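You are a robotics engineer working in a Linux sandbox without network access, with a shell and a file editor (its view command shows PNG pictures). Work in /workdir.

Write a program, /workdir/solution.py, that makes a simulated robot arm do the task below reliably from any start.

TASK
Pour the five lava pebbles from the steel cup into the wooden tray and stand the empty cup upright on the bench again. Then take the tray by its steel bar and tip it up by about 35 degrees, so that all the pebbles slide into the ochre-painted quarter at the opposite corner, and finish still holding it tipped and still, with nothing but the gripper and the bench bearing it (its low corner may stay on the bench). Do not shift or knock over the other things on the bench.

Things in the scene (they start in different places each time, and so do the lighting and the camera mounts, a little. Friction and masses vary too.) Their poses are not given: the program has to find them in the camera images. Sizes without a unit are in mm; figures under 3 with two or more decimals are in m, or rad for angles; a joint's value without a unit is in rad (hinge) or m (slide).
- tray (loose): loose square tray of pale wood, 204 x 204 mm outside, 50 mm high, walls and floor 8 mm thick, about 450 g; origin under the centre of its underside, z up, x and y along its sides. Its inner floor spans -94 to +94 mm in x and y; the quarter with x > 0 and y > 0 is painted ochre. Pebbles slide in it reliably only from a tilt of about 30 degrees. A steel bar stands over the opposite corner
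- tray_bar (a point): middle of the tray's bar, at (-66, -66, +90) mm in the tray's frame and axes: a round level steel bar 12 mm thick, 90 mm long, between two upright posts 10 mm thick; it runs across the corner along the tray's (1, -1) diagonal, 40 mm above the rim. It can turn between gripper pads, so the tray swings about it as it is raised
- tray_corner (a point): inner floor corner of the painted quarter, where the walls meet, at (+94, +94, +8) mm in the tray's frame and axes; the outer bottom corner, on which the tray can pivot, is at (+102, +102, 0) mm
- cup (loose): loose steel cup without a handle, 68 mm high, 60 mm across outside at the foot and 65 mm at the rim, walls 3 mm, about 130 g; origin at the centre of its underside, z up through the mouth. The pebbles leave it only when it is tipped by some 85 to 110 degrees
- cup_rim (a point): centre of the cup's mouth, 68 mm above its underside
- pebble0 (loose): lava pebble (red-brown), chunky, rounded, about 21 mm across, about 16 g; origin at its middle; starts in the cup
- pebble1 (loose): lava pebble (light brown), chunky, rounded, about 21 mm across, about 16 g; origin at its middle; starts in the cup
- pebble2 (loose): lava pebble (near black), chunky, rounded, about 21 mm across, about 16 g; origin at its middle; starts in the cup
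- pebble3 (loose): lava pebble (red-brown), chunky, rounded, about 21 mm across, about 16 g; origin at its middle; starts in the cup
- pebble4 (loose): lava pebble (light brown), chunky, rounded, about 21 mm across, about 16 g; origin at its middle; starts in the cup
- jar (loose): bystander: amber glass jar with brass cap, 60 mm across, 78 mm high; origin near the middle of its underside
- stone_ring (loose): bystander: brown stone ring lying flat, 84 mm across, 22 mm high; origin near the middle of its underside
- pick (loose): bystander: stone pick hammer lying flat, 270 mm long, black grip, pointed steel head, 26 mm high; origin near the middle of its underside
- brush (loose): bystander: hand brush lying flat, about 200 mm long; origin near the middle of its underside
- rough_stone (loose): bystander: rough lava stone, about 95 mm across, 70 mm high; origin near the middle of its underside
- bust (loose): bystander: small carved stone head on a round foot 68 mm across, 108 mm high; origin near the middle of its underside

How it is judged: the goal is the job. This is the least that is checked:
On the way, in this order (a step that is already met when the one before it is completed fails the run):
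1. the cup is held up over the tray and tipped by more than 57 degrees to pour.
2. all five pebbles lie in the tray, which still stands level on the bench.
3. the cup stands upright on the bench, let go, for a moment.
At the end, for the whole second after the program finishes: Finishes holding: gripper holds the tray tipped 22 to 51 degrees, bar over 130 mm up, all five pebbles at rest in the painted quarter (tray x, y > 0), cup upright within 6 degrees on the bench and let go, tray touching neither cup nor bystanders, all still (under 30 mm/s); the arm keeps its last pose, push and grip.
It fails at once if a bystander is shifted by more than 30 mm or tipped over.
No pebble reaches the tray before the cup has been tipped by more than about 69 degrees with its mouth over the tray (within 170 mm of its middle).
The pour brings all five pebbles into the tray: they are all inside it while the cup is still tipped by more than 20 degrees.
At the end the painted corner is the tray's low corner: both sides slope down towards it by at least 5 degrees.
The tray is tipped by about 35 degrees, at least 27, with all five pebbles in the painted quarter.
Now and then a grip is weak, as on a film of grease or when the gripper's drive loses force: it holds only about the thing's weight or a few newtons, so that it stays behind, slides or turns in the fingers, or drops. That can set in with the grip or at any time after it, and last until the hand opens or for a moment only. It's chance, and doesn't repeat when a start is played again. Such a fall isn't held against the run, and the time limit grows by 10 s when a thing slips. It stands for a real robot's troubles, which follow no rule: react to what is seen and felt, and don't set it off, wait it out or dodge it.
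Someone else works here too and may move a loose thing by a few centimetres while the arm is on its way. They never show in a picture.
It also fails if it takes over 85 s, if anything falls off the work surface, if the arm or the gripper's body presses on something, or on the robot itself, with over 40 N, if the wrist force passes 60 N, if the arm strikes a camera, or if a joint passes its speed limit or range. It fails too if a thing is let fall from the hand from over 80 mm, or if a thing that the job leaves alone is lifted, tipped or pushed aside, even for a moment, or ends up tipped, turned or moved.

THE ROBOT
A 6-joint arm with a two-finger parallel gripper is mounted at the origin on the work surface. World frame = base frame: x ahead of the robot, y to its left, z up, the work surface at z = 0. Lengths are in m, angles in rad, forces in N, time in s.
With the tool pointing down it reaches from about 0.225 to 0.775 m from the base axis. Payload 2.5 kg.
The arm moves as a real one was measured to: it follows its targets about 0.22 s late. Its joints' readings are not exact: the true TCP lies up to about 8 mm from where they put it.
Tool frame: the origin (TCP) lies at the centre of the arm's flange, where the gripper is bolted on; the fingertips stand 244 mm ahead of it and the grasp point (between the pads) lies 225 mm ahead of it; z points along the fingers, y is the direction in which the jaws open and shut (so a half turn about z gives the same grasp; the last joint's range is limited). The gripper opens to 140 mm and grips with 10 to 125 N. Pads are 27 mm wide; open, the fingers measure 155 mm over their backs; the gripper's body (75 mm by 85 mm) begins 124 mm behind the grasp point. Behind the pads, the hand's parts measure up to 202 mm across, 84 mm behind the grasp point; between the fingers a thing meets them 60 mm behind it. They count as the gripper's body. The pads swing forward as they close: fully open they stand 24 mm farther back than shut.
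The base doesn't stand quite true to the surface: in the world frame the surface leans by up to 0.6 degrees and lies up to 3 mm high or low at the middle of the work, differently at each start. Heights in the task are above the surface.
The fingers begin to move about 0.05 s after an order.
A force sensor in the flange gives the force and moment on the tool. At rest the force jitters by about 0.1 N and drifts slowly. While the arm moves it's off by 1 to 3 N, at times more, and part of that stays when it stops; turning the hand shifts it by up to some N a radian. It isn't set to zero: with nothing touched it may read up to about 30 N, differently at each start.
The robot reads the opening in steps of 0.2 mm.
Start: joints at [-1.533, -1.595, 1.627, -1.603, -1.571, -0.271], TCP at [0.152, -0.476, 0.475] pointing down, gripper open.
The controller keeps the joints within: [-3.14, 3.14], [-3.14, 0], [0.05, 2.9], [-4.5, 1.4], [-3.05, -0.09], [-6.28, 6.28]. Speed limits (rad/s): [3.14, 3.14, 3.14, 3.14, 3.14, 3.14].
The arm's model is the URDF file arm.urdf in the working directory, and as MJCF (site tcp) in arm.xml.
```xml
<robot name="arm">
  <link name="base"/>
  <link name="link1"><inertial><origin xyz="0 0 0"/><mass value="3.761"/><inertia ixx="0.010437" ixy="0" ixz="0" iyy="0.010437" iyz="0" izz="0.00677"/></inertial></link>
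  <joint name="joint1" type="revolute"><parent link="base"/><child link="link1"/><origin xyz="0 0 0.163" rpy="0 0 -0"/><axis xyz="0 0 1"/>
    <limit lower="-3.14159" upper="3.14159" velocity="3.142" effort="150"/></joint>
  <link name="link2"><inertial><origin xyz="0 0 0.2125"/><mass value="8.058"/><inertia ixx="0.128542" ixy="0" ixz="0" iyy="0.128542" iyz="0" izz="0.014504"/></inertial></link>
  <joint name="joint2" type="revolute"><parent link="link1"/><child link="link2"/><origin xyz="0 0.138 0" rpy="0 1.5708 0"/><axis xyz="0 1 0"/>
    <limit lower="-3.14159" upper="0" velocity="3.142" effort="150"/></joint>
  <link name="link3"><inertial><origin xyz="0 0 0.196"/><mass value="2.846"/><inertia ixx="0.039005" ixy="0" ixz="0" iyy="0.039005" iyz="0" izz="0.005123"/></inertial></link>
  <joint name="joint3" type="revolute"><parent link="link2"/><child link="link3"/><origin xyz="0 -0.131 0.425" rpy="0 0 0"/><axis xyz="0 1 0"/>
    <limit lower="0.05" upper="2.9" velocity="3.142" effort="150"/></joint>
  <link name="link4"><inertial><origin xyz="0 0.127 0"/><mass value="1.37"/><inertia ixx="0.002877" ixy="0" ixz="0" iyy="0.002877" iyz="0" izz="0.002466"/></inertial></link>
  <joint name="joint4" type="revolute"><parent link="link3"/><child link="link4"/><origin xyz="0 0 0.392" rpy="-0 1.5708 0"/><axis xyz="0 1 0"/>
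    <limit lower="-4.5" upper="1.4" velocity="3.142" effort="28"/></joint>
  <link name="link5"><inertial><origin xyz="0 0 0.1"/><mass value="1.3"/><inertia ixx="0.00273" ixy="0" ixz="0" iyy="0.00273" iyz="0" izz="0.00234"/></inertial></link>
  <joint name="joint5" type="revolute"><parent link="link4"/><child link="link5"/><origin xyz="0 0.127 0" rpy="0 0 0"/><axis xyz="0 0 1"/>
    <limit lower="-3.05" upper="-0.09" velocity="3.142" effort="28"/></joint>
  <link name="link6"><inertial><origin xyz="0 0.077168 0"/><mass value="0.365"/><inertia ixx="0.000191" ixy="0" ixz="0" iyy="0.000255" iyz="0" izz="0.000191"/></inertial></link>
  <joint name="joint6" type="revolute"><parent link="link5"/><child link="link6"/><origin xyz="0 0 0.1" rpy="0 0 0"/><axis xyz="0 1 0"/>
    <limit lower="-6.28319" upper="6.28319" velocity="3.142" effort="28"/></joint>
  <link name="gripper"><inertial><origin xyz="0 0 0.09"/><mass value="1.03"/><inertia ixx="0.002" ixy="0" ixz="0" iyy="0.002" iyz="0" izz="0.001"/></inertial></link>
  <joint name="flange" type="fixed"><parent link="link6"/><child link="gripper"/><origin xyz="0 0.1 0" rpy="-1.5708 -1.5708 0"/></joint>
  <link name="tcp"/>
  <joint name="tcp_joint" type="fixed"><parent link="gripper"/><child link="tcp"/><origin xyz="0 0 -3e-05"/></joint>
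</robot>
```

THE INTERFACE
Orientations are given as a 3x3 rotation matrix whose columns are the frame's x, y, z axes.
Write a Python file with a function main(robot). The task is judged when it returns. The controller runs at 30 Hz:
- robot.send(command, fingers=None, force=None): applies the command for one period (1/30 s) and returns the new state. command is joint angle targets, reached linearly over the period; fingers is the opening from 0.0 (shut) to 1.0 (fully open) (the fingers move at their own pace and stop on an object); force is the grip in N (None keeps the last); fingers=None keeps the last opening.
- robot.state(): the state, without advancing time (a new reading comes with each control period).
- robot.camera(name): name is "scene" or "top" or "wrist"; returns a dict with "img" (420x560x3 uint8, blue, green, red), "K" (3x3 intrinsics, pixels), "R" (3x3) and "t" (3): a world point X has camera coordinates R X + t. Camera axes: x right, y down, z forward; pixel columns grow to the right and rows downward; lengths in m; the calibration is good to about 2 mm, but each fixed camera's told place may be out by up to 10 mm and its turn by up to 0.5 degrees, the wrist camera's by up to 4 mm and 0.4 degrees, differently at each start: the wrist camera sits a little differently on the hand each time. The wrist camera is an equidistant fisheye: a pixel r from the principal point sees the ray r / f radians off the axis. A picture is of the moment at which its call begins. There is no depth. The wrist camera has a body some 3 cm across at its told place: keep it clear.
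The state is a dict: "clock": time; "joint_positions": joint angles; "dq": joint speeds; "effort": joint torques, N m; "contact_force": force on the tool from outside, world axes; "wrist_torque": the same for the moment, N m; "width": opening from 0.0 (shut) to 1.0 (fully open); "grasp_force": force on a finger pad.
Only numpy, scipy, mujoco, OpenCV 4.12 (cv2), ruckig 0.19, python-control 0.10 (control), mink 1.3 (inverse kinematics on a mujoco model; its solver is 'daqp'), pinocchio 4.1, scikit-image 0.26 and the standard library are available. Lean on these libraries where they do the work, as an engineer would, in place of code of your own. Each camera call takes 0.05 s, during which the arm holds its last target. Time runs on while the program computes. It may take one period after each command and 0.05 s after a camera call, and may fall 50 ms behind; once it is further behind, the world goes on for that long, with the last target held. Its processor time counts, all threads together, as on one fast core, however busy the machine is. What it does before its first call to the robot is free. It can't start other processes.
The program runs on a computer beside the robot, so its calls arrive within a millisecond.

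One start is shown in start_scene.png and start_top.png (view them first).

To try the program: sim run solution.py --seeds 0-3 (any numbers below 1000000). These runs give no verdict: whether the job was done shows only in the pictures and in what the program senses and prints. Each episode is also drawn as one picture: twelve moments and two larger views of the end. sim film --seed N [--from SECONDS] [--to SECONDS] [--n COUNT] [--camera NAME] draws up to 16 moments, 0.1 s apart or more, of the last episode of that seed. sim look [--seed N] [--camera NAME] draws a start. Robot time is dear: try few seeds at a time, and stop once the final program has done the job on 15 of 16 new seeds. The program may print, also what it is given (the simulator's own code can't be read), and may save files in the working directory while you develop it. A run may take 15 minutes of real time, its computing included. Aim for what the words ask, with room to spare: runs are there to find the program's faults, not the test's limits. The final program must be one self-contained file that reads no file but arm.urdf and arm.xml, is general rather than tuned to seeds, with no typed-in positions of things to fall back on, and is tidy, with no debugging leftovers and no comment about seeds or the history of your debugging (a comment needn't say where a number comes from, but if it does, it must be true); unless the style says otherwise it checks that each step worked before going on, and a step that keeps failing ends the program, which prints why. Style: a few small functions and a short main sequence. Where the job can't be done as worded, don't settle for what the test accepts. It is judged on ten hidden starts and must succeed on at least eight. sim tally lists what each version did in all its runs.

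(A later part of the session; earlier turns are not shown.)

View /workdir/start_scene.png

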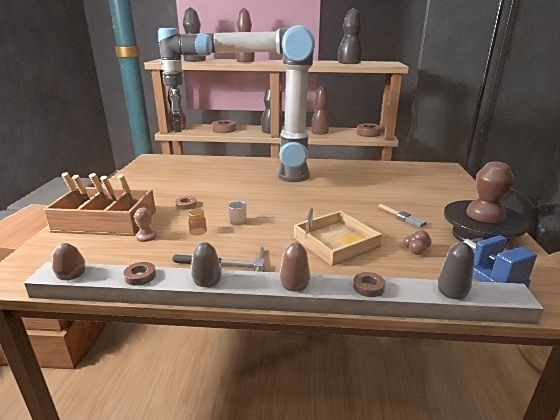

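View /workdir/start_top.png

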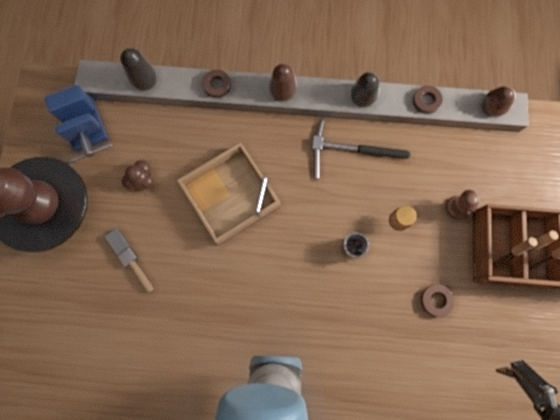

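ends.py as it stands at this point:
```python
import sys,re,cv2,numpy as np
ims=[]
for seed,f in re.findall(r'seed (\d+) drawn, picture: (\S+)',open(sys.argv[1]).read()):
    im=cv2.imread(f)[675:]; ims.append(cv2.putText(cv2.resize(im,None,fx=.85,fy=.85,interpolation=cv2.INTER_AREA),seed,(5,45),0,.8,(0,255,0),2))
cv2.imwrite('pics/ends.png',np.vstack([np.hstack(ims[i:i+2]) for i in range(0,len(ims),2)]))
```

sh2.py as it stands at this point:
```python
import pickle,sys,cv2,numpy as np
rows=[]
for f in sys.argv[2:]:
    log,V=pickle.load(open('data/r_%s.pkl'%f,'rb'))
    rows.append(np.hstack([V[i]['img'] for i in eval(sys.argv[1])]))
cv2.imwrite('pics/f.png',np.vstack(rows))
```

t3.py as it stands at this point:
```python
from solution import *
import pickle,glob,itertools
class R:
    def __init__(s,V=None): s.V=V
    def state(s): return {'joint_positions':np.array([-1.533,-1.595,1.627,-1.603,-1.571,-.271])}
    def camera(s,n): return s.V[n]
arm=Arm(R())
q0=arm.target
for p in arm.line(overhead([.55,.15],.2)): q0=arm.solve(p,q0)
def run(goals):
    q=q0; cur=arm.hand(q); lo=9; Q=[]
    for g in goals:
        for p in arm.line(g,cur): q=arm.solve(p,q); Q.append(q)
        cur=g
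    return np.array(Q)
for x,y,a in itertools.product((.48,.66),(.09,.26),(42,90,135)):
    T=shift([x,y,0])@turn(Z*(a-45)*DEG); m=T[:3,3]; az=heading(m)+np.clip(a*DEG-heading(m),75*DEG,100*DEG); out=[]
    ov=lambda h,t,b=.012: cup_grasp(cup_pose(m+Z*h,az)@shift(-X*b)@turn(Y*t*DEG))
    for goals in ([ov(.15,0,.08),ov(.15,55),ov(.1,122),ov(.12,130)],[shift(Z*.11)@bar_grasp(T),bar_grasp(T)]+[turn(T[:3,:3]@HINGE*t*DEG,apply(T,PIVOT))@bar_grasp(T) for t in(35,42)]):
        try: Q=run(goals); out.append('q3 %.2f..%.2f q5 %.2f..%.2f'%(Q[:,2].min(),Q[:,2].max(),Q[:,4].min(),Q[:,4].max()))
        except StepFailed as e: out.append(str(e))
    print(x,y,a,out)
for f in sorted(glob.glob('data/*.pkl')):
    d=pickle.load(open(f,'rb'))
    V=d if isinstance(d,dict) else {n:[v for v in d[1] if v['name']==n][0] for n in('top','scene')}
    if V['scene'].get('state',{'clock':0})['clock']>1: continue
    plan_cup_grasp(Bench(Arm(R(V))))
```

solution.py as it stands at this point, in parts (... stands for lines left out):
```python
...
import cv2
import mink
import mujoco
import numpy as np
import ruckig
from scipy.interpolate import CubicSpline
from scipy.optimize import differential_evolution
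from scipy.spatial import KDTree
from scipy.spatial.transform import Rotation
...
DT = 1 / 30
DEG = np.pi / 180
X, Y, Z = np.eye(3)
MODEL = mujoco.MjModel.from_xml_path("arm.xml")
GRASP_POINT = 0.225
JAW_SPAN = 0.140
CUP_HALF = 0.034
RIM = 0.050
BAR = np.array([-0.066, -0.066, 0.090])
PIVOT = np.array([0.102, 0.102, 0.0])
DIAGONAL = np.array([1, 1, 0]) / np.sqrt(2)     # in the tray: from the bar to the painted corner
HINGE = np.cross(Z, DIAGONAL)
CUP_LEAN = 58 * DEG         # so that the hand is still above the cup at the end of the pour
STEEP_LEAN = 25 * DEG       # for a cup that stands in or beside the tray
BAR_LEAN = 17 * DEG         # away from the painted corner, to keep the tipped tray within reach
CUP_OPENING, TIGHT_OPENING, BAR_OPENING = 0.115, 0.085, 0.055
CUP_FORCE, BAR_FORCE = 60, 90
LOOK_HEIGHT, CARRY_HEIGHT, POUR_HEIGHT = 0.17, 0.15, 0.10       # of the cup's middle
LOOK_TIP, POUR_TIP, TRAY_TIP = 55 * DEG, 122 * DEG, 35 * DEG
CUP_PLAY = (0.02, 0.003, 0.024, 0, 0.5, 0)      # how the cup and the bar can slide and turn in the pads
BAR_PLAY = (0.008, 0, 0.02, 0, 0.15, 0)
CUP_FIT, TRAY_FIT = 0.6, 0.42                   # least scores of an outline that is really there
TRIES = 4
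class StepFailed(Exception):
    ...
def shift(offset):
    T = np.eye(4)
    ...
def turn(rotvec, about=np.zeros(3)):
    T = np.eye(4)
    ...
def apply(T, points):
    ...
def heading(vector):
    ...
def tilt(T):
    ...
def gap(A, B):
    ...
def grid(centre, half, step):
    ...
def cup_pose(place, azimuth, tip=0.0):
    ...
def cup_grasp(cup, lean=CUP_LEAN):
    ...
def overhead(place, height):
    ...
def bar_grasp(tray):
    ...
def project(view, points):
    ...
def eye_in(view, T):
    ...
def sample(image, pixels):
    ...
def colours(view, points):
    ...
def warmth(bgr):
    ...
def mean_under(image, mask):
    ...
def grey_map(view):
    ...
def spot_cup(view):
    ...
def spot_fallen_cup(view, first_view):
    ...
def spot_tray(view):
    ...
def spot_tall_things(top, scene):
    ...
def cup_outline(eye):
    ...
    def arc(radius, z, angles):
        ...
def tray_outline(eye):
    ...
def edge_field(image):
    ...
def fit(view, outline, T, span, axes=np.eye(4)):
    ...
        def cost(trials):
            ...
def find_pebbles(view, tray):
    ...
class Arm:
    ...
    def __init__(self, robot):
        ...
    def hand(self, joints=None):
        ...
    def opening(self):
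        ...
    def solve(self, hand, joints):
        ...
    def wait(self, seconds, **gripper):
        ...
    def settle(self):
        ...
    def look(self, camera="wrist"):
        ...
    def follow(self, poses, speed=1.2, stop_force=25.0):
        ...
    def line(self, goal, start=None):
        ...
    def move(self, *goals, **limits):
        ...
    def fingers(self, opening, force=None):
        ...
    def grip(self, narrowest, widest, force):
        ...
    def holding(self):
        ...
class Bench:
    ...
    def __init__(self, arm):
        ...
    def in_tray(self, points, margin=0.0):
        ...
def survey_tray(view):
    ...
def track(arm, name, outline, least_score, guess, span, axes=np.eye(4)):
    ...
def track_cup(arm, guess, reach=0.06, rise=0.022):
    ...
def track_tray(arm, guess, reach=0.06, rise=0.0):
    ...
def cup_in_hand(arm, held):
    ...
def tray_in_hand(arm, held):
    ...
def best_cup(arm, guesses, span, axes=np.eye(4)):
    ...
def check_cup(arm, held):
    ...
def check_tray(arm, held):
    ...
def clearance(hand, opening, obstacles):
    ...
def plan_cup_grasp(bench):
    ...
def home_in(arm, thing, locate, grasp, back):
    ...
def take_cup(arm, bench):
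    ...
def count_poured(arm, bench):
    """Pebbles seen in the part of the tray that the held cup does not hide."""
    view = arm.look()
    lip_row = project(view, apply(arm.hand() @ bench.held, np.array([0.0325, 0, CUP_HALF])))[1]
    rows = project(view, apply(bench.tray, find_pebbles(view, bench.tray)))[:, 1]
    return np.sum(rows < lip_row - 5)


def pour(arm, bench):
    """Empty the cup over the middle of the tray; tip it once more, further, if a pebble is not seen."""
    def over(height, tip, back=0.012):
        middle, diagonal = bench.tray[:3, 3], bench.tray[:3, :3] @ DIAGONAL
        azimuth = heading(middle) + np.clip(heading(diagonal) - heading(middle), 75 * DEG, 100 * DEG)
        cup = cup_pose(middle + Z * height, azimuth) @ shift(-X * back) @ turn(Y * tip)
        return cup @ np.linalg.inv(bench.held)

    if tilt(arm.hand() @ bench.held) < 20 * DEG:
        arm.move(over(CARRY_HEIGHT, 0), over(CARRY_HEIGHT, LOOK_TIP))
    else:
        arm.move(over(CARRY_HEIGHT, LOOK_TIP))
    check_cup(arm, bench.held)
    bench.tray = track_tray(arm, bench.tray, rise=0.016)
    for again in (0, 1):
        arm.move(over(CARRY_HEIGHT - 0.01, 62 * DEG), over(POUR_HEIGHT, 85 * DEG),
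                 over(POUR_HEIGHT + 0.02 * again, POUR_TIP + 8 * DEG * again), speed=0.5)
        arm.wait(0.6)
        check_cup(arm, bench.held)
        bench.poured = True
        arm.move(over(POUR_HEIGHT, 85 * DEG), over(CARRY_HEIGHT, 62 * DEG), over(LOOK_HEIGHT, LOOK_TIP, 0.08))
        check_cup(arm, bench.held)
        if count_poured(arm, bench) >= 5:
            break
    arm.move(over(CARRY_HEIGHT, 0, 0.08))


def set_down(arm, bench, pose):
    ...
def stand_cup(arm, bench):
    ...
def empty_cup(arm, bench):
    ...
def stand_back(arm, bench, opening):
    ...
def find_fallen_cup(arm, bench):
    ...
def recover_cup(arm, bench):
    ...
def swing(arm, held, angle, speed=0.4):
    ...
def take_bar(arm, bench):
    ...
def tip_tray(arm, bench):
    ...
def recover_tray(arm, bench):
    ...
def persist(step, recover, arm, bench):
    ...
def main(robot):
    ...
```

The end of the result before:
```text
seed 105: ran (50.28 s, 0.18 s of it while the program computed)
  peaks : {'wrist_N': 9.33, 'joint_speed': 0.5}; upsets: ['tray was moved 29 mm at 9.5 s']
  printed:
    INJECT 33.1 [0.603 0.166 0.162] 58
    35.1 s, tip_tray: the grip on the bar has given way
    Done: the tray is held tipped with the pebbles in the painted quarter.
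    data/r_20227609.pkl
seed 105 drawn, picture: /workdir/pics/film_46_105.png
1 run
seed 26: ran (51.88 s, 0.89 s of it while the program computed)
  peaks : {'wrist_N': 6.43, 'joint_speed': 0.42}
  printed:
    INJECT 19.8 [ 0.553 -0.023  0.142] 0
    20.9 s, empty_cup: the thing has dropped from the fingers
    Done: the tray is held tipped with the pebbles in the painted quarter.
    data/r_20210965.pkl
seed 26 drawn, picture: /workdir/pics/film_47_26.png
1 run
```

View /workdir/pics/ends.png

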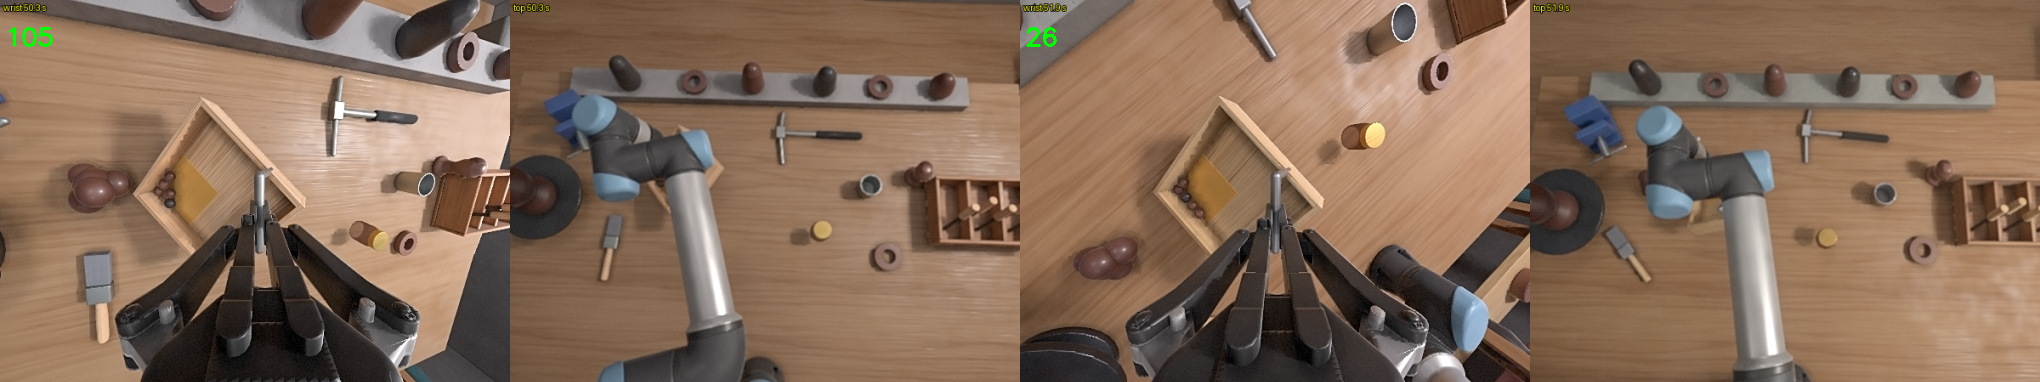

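```bash
cd /workdir; sim run solution.py --seeds 200-207 > a.txt; sed 's/(forces.*limit)//' a.txt | grep -v -E 'drawn|printed'; python3 ends.py a.txt
```

View /workdir/pics/ends.png

```text
seed 200: ran (37.41 s, 0.14 s of it while the program computed)
  peaks : {'wrist_N': 8.91, 'joint_speed': 0.38}
    Done: the tray is held tipped with the pebbles in the painted quarter.
seed 201: ran (37.17 s, 0.13 s of it while the program computed)
  peaks : {'wrist_N': 8.97, 'joint_speed': 0.38}
    Done: the tray is held tipped with the pebbles in the painted quarter.
seed 202: ran (37.33 s, 0.13 s of it while the program computed)
  peaks : {'wrist_N': 8.41, 'joint_speed': 0.39}
    Done: the tray is held tipped with the pebbles in the painted quarter.
seed 203: ran (37.37 s, 0.13 s of it while the program computed)
  peaks : {'wrist_N': 11.63, 'joint_speed': 0.38}; upsets: ['tray was moved 23 mm at 9.8 s']
    Done: the tray is held tipped with the pebbles in the painted quarter.
seed 204: ran (45.28 s, 0.14 s of it while the program computed)
  peaks : {'wrist_N': 9.22, 'joint_speed': 0.38}
    Stopped: the tray is tipped, but only 4 pebbles are seen in the painted quarter
seed 205: ran (37.66 s, 0.12 s of it while the program computed)
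  peaks : {'wrist_N': 5.92, 'joint_speed': 0.38}; upsets: ['tray was moved 21 mm at 9.4 s']
    Done: the tray is held tipped with the pebbles in the painted quarter.
seed 206: ran (43.26 s, 0.17 s of it while the program computed)
  peaks : {'wrist_N': 6.5, 'joint_speed': 0.38}; upsets: ['tray was moved 22 mm at 9.4 s']
    Done: the tray is held tipped with the pebbles in the painted quarter.
seed 207: ran (47.64 s, 0.28 s of it while the program computed)
  peaks : {'wrist_N': 9.11, 'joint_speed': 0.38}; upsets: ['tray was moved 16 mm at 5.4 s']
    7.4 s, empty_cup: the grip on the cup has given way
    Done: the tray is held tipped with the pebbles in the painted quarter.
8 run
```

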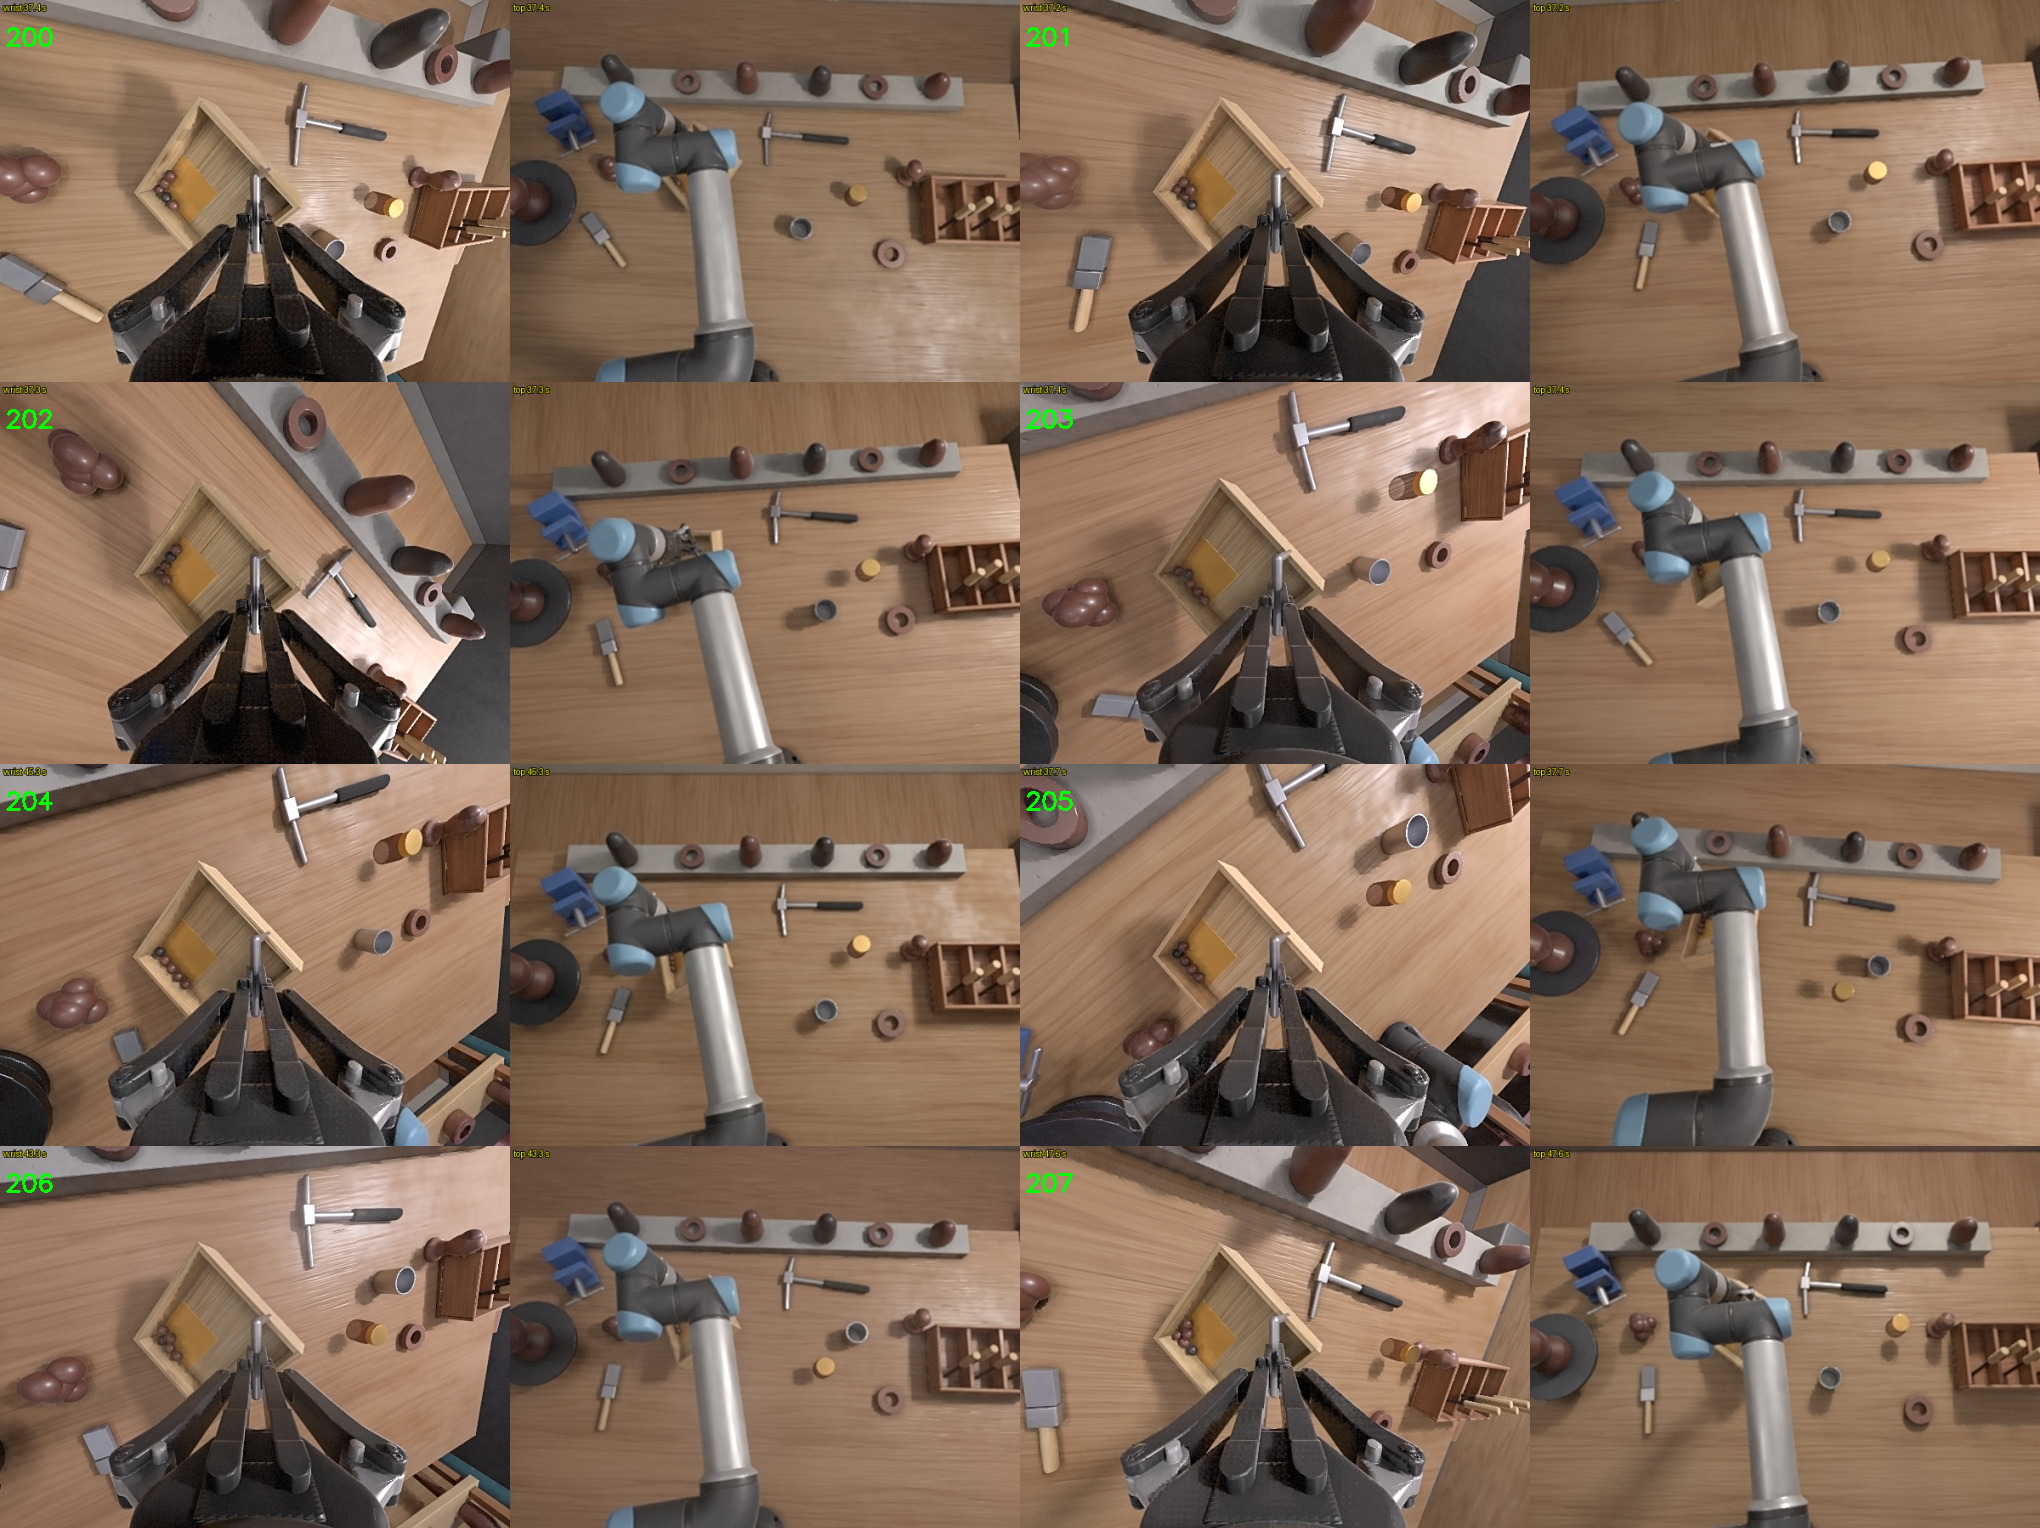

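```bash
cd /workdir; python3 - <<'E'
import re,cv2,numpy as np
ims=[cv2.resize(cv2.imread(f)[675+170:675+300,150:280],None,fx=4,fy=4,interpolation=cv2.INTER_CUBIC) for s,f in re.findall(r'seed (\d+) drawn, picture: (\S+)',open('a.txt').read())]
cv2.imwrite('pics/f.png',np.vstack([np.hstack(ims[:4]),np.hstack(ims[4:])]))
E
```

View /workdir/pics/f.png

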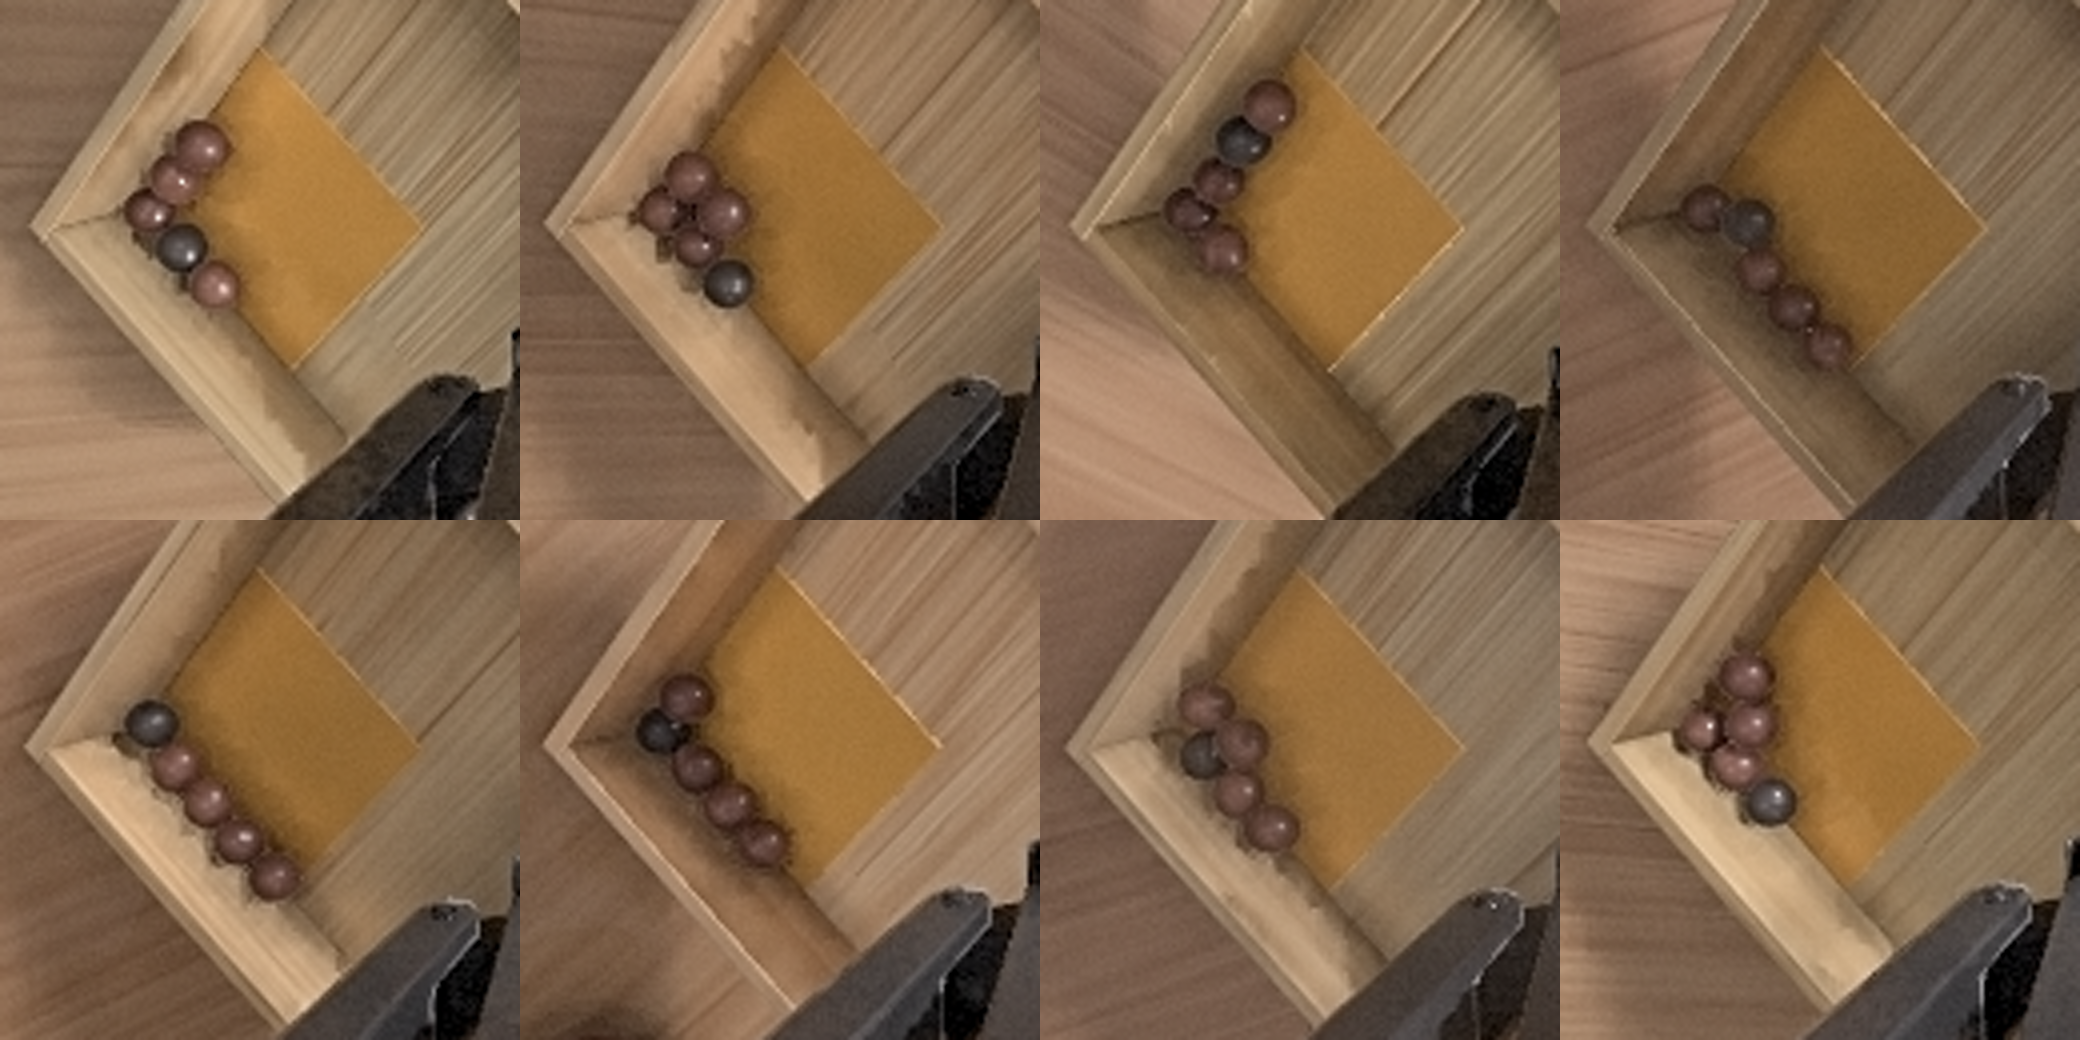

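```bash
cd /workdir; python3 - <<'E'
s=open('solution.py').read()
i=s.index('def pour(arm'); j=s.index('    if tilt(arm.hand() @ bench.held) < 20')
s=s[:i]+'''def pour_line(tray):
    """Frame on the bench, near the tray's middle, whose x axis is the way to pour.

    It aims at the tray's diagonal, as nearly along it as the arm's reach allows. Pebbles that all
    lie to one side of the diagonal can end in a single row, which is longer than the painted quarter.
    """
    middle, diagonal = tray[:3, 3], heading(tray[:3, :3] @ DIAGONAL)

    def line(azimuth):
        aside = np.clip(0.09 * np.sin(diagonal - azimuth), -0.045, 0.045)
        return cup_pose(middle, azimuth) @ shift(Y * aside)

    def cost(azimuth):
        wrist_ends = apply(line(azimuth), np.outer([-0.35, 0.30], X))
        return abs(azimuth - diagonal) + 100 * max(0, np.linalg.norm(wrist_ends, axis=1).max() - 0.82)

    return line(min(heading(middle) + np.arange(50, 116, 2) * DEG, key=cost))


def pour(arm, bench):
    """Empty the cup into the tray; tip it once more, further, if a pebble is not seen."""
    def over(height, tip, back=0.012):
        return pour_line(bench.tray) @ shift([-back, 0, height]) @ turn(Y * tip) @ np.linalg.inv(bench.held)

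'''+s[j:]
open('solution.py','w').write(s)
t=open('t3.py').read()
t=t[:t.index('for f in sorted')].replace("ov=lambda h,t,b=.012: cup_grasp(cup_pose(m+Z*h,az)@shift(-X*b)@turn(Y*t*DEG))","L=pour_line(T); out.append((round(heading(L[:,0])/DEG),round(gap(L,T)*1e3))); ov=lambda h,t,b=.012: cup_grasp(L@shift([-b,0,h])@turn(Y*t*DEG))").replace("(.48,.66),(.09,.26),(42,90,135)","(.48,.57,.66),(.09,.26),(42,65,110,135)").replace("[turn(T[:3,:3]","[shift(-T[:3,:3]@DIAGONAL*.05*np.sin(t*DEG))@turn(T[:3,:3]")
open('t3.py','w').write(t)
E
OMP_NUM_THREADS=1 python3 t3.py
```

```text
0.48 0.09 42 [(61, 29), 'q3 1.13..2.21 q5 -2.30..-0.69', 'q3 1.37..2.36 q5 -1.83..-1.29']
0.48 0.09 65 [(65, 1), 'q3 1.25..2.21 q5 -2.31..-0.73', 'q3 1.49..2.19 q5 -1.93..-1.28']
0.48 0.09 110 [(111, 1), 'q3 1.41..2.08 q5 -2.79..-1.05', 'q3 1.55..1.85 q5 -2.00..-1.36']
0.48 0.09 135 [(125, 16), 'q3 1.21..2.33 q5 -2.81..-1.17', 'q3 1.39..1.97 q5 -1.91..-1.43']
0.48 0.26 42 [(78, 45), 'q3 0.79..2.11 q5 -2.32..-0.62', 'q3 1.11..2.33 q5 -1.73..-1.34']
0.48 0.26 65 [(78, 21), 'q3 0.87..2.16 q5 -2.30..-0.63', 'q3 1.21..2.21 q5 -1.85..-1.29']
0.48 0.26 110 [(110, 1), 'q3 1.52..1.75 q5 -2.64..-0.86', 'q3 1.52..1.82 q5 -2.00..-1.30']
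0.48 0.26 135 [(134, 1), 'q3 1.11..2.04 q5 -2.83..-1.05', 'q3 1.37..1.72 q5 -1.99..-1.37']
0.57 0.09 42 [(59, 26), 'q3 0.65..2.11 q5 -2.30..-0.61', 'q3 1.07..2.17 q5 -1.84..-1.30']
0.57 0.09 65 [(65, 0), 'q3 0.88..2.05 q5 -2.35..-0.65', 'q3 1.23..1.99 q5 -1.94..-1.27']
0.57 0.09 110 [(111, 2), 'q3 1.08..1.89 q5 -2.82..-1.00', 'q3 1.33..1.61 q5 -2.00..-1.34']
0.57 0.09 135 [(123, 19), 'q3 0.85..2.12 q5 -2.79..-1.12', 'q3 1.07..1.78 q5 -1.90..-1.42']
0.57 0.26 42 [(95, 45), 'q3 0.77..1.56 q5 -2.55..-0.69', 'q3 0.75..2.13 q5 -1.75..-1.34']
0.57 0.26 65 [(95, 44), 'q3 0.77..1.56 q5 -2.55..-0.69', 'q3 0.90..2.00 q5 -1.87..-1.29']
0.57 0.26 110 [(111, 1), 'q3 1.29..1.54 q5 -2.71..-0.83', 'q3 1.32..1.55 q5 -2.01..-1.30']
0.57 0.26 135 [(135, 1), 'q3 0.60..1.88 q5 -2.81..-1.04', 'q3 1.05..1.54 q5 -1.97..-1.36']
0.66 0.09 42 [(88, 45), 'q3 0.85..1.55 q5 -2.67..-0.74', 'q3 0.62..1.94 q5 -1.84..-1.31']
0.66 0.09 65 [(84, 29), 'q3 0.80..1.56 q5 -2.62..-0.71', 'q3 0.87..1.74 q5 -1.94..-1.27']
0.66 0.09 110 [(110, 0), 'q3 0.65..1.64 q5 -2.83..-0.95', 'q3 0.99..1.52 q5 -2.00..-1.34']
0.66 0.09 135 [(114, 33), 'q3 0.66..1.81 q5 -2.82..-1.01', 'q3 0.60..1.55 q5 -1.90..-1.41']
0.66 0.26 42 [(110, 45), 'q3 0.70..1.51 q5 -2.75..-0.78', 'the hand cannot reach [0.656 0.256 0.226]']
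0.66 0.26 65 [(110, 45), 'q3 0.70..1.51 q5 -2.75..-0.78', 'q3 0.36..1.75 q5 -1.88..-1.29']
0.66 0.26 110 [(110, 1), 'q3 0.93..1.52 q5 -2.74..-0.80', 'q3 1.01..1.51 q5 -2.01..-1.30']
0.66 0.26 135 [(120, 24), 'q3 0.67..1.51 q5 -2.82..-0.90', 'q3 0.55..1.49 q5 -1.97..-1.36']
```

```bash
cd /workdir; sed -i 's/.max() - 0.82)/.max() - 0.83)/' solution.py; OMP_NUM_THREADS=1 python3 t3.py | grep -E '^0.(57|66)' | cut -c1-70; cat solution.py rec.py > dev.py; sim run dev.py --seeds 202-205 > a.txt; sed 's/(forces.*limit)//' a.txt | grep -v -E 'drawn|printed'; python3 sh2.py 9,10,12,-1 $(grep -o 'r_[0-9]*' a.txt | cut -c3-)
```

View /workdir/pics/f.png

```text
0.57 0.09 42 [(59, 26), 'q3 0.65..2.11 q5 -2.30..-0.61', 'q3 1.07..2.1
0.57 0.09 65 [(65, 0), 'q3 0.88..2.05 q5 -2.35..-0.65', 'q3 1.23..1.99
0.57 0.09 110 [(111, 2), 'q3 1.08..1.89 q5 -2.82..-1.00', 'q3 1.33..1.
0.57 0.09 135 [(123, 19), 'q3 0.85..2.12 q5 -2.79..-1.12', 'q3 1.07..1
0.57 0.26 42 [(91, 45), 'q3 0.64..1.63 q5 -2.51..-0.66', 'q3 0.75..2.1
0.57 0.26 65 [(89, 36), 'q3 0.63..1.70 q5 -2.48..-0.65', 'q3 0.90..2.0
0.57 0.26 110 [(111, 1), 'q3 1.29..1.54 q5 -2.71..-0.83', 'q3 1.32..1.
0.57 0.26 135 [(135, 1), 'q3 0.60..1.88 q5 -2.81..-1.04', 'q3 1.05..1.
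0.66 0.09 42 [(86, 45), 'q3 0.79..1.56 q5 -2.65..-0.72', 'q3 0.62..1.9
0.66 0.09 65 [(80, 23), 'q3 0.69..1.57 q5 -2.57..-0.68', 'q3 0.87..1.7
0.66 0.09 110 [(110, 0), 'q3 0.65..1.64 q5 -2.83..-0.95', 'q3 0.99..1.
0.66 0.09 135 [(116, 30), 'q3 0.56..1.83 q5 -2.82..-1.02', 'q3 0.60..1
0.66 0.26 42 [(108, 45), 'q3 0.78..1.52 q5 -2.73..-0.76', 'the hand ca
0.66 0.26 65 [(108, 45), 'q3 0.78..1.52 q5 -2.73..-0.76', 'q3 0.36..1.
0.66 0.26 110 [(110, 1), 'q3 0.93..1.52 q5 -2.74..-0.80', 'q3 1.01..1.
0.66 0.26 135 [(122, 21), 'q3 0.56..1.54 q5 -2.82..-0.92', 'q3 0.55..1
seed 202: ran (38.17 s, 0.1 s of it while the program computed)
  peaks : {'wrist_N': 10.13, 'joint_speed': 0.4}
    Done: the tray is held tipped with the pebbles in the painted quarter.
    data/r_20911456.pkl
seed 203: ran (37.87 s, 0.13 s of it while the program computed)
  peaks : {'wrist_N': 9.56, 'joint_speed': 0.38}; upsets: ['tray was moved 23 mm at 9.8 s']
    Done: the tray is held tipped with the pebbles in the painted quarter.
    data/r_20920521.pkl
seed 204: ran (38.34 s, 0.11 s of it while the program computed)
  peaks : {'wrist_N': 11.56, 'joint_speed': 0.38}
    Done: the tray is held tipped with the pebbles in the painted quarter.
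    data/r_20922959.pkl
seed 205: ran (37.73 s, 0.13 s of it while the program computed)
  peaks : {'wrist_N': 5.39, 'joint_speed': 0.38}; upsets: ['tray was moved 21 mm at 9.4 s']
    Done: the tray is held tipped with the pebbles in the painted quarter.
    data/r_20917892.pkl
4 run
```

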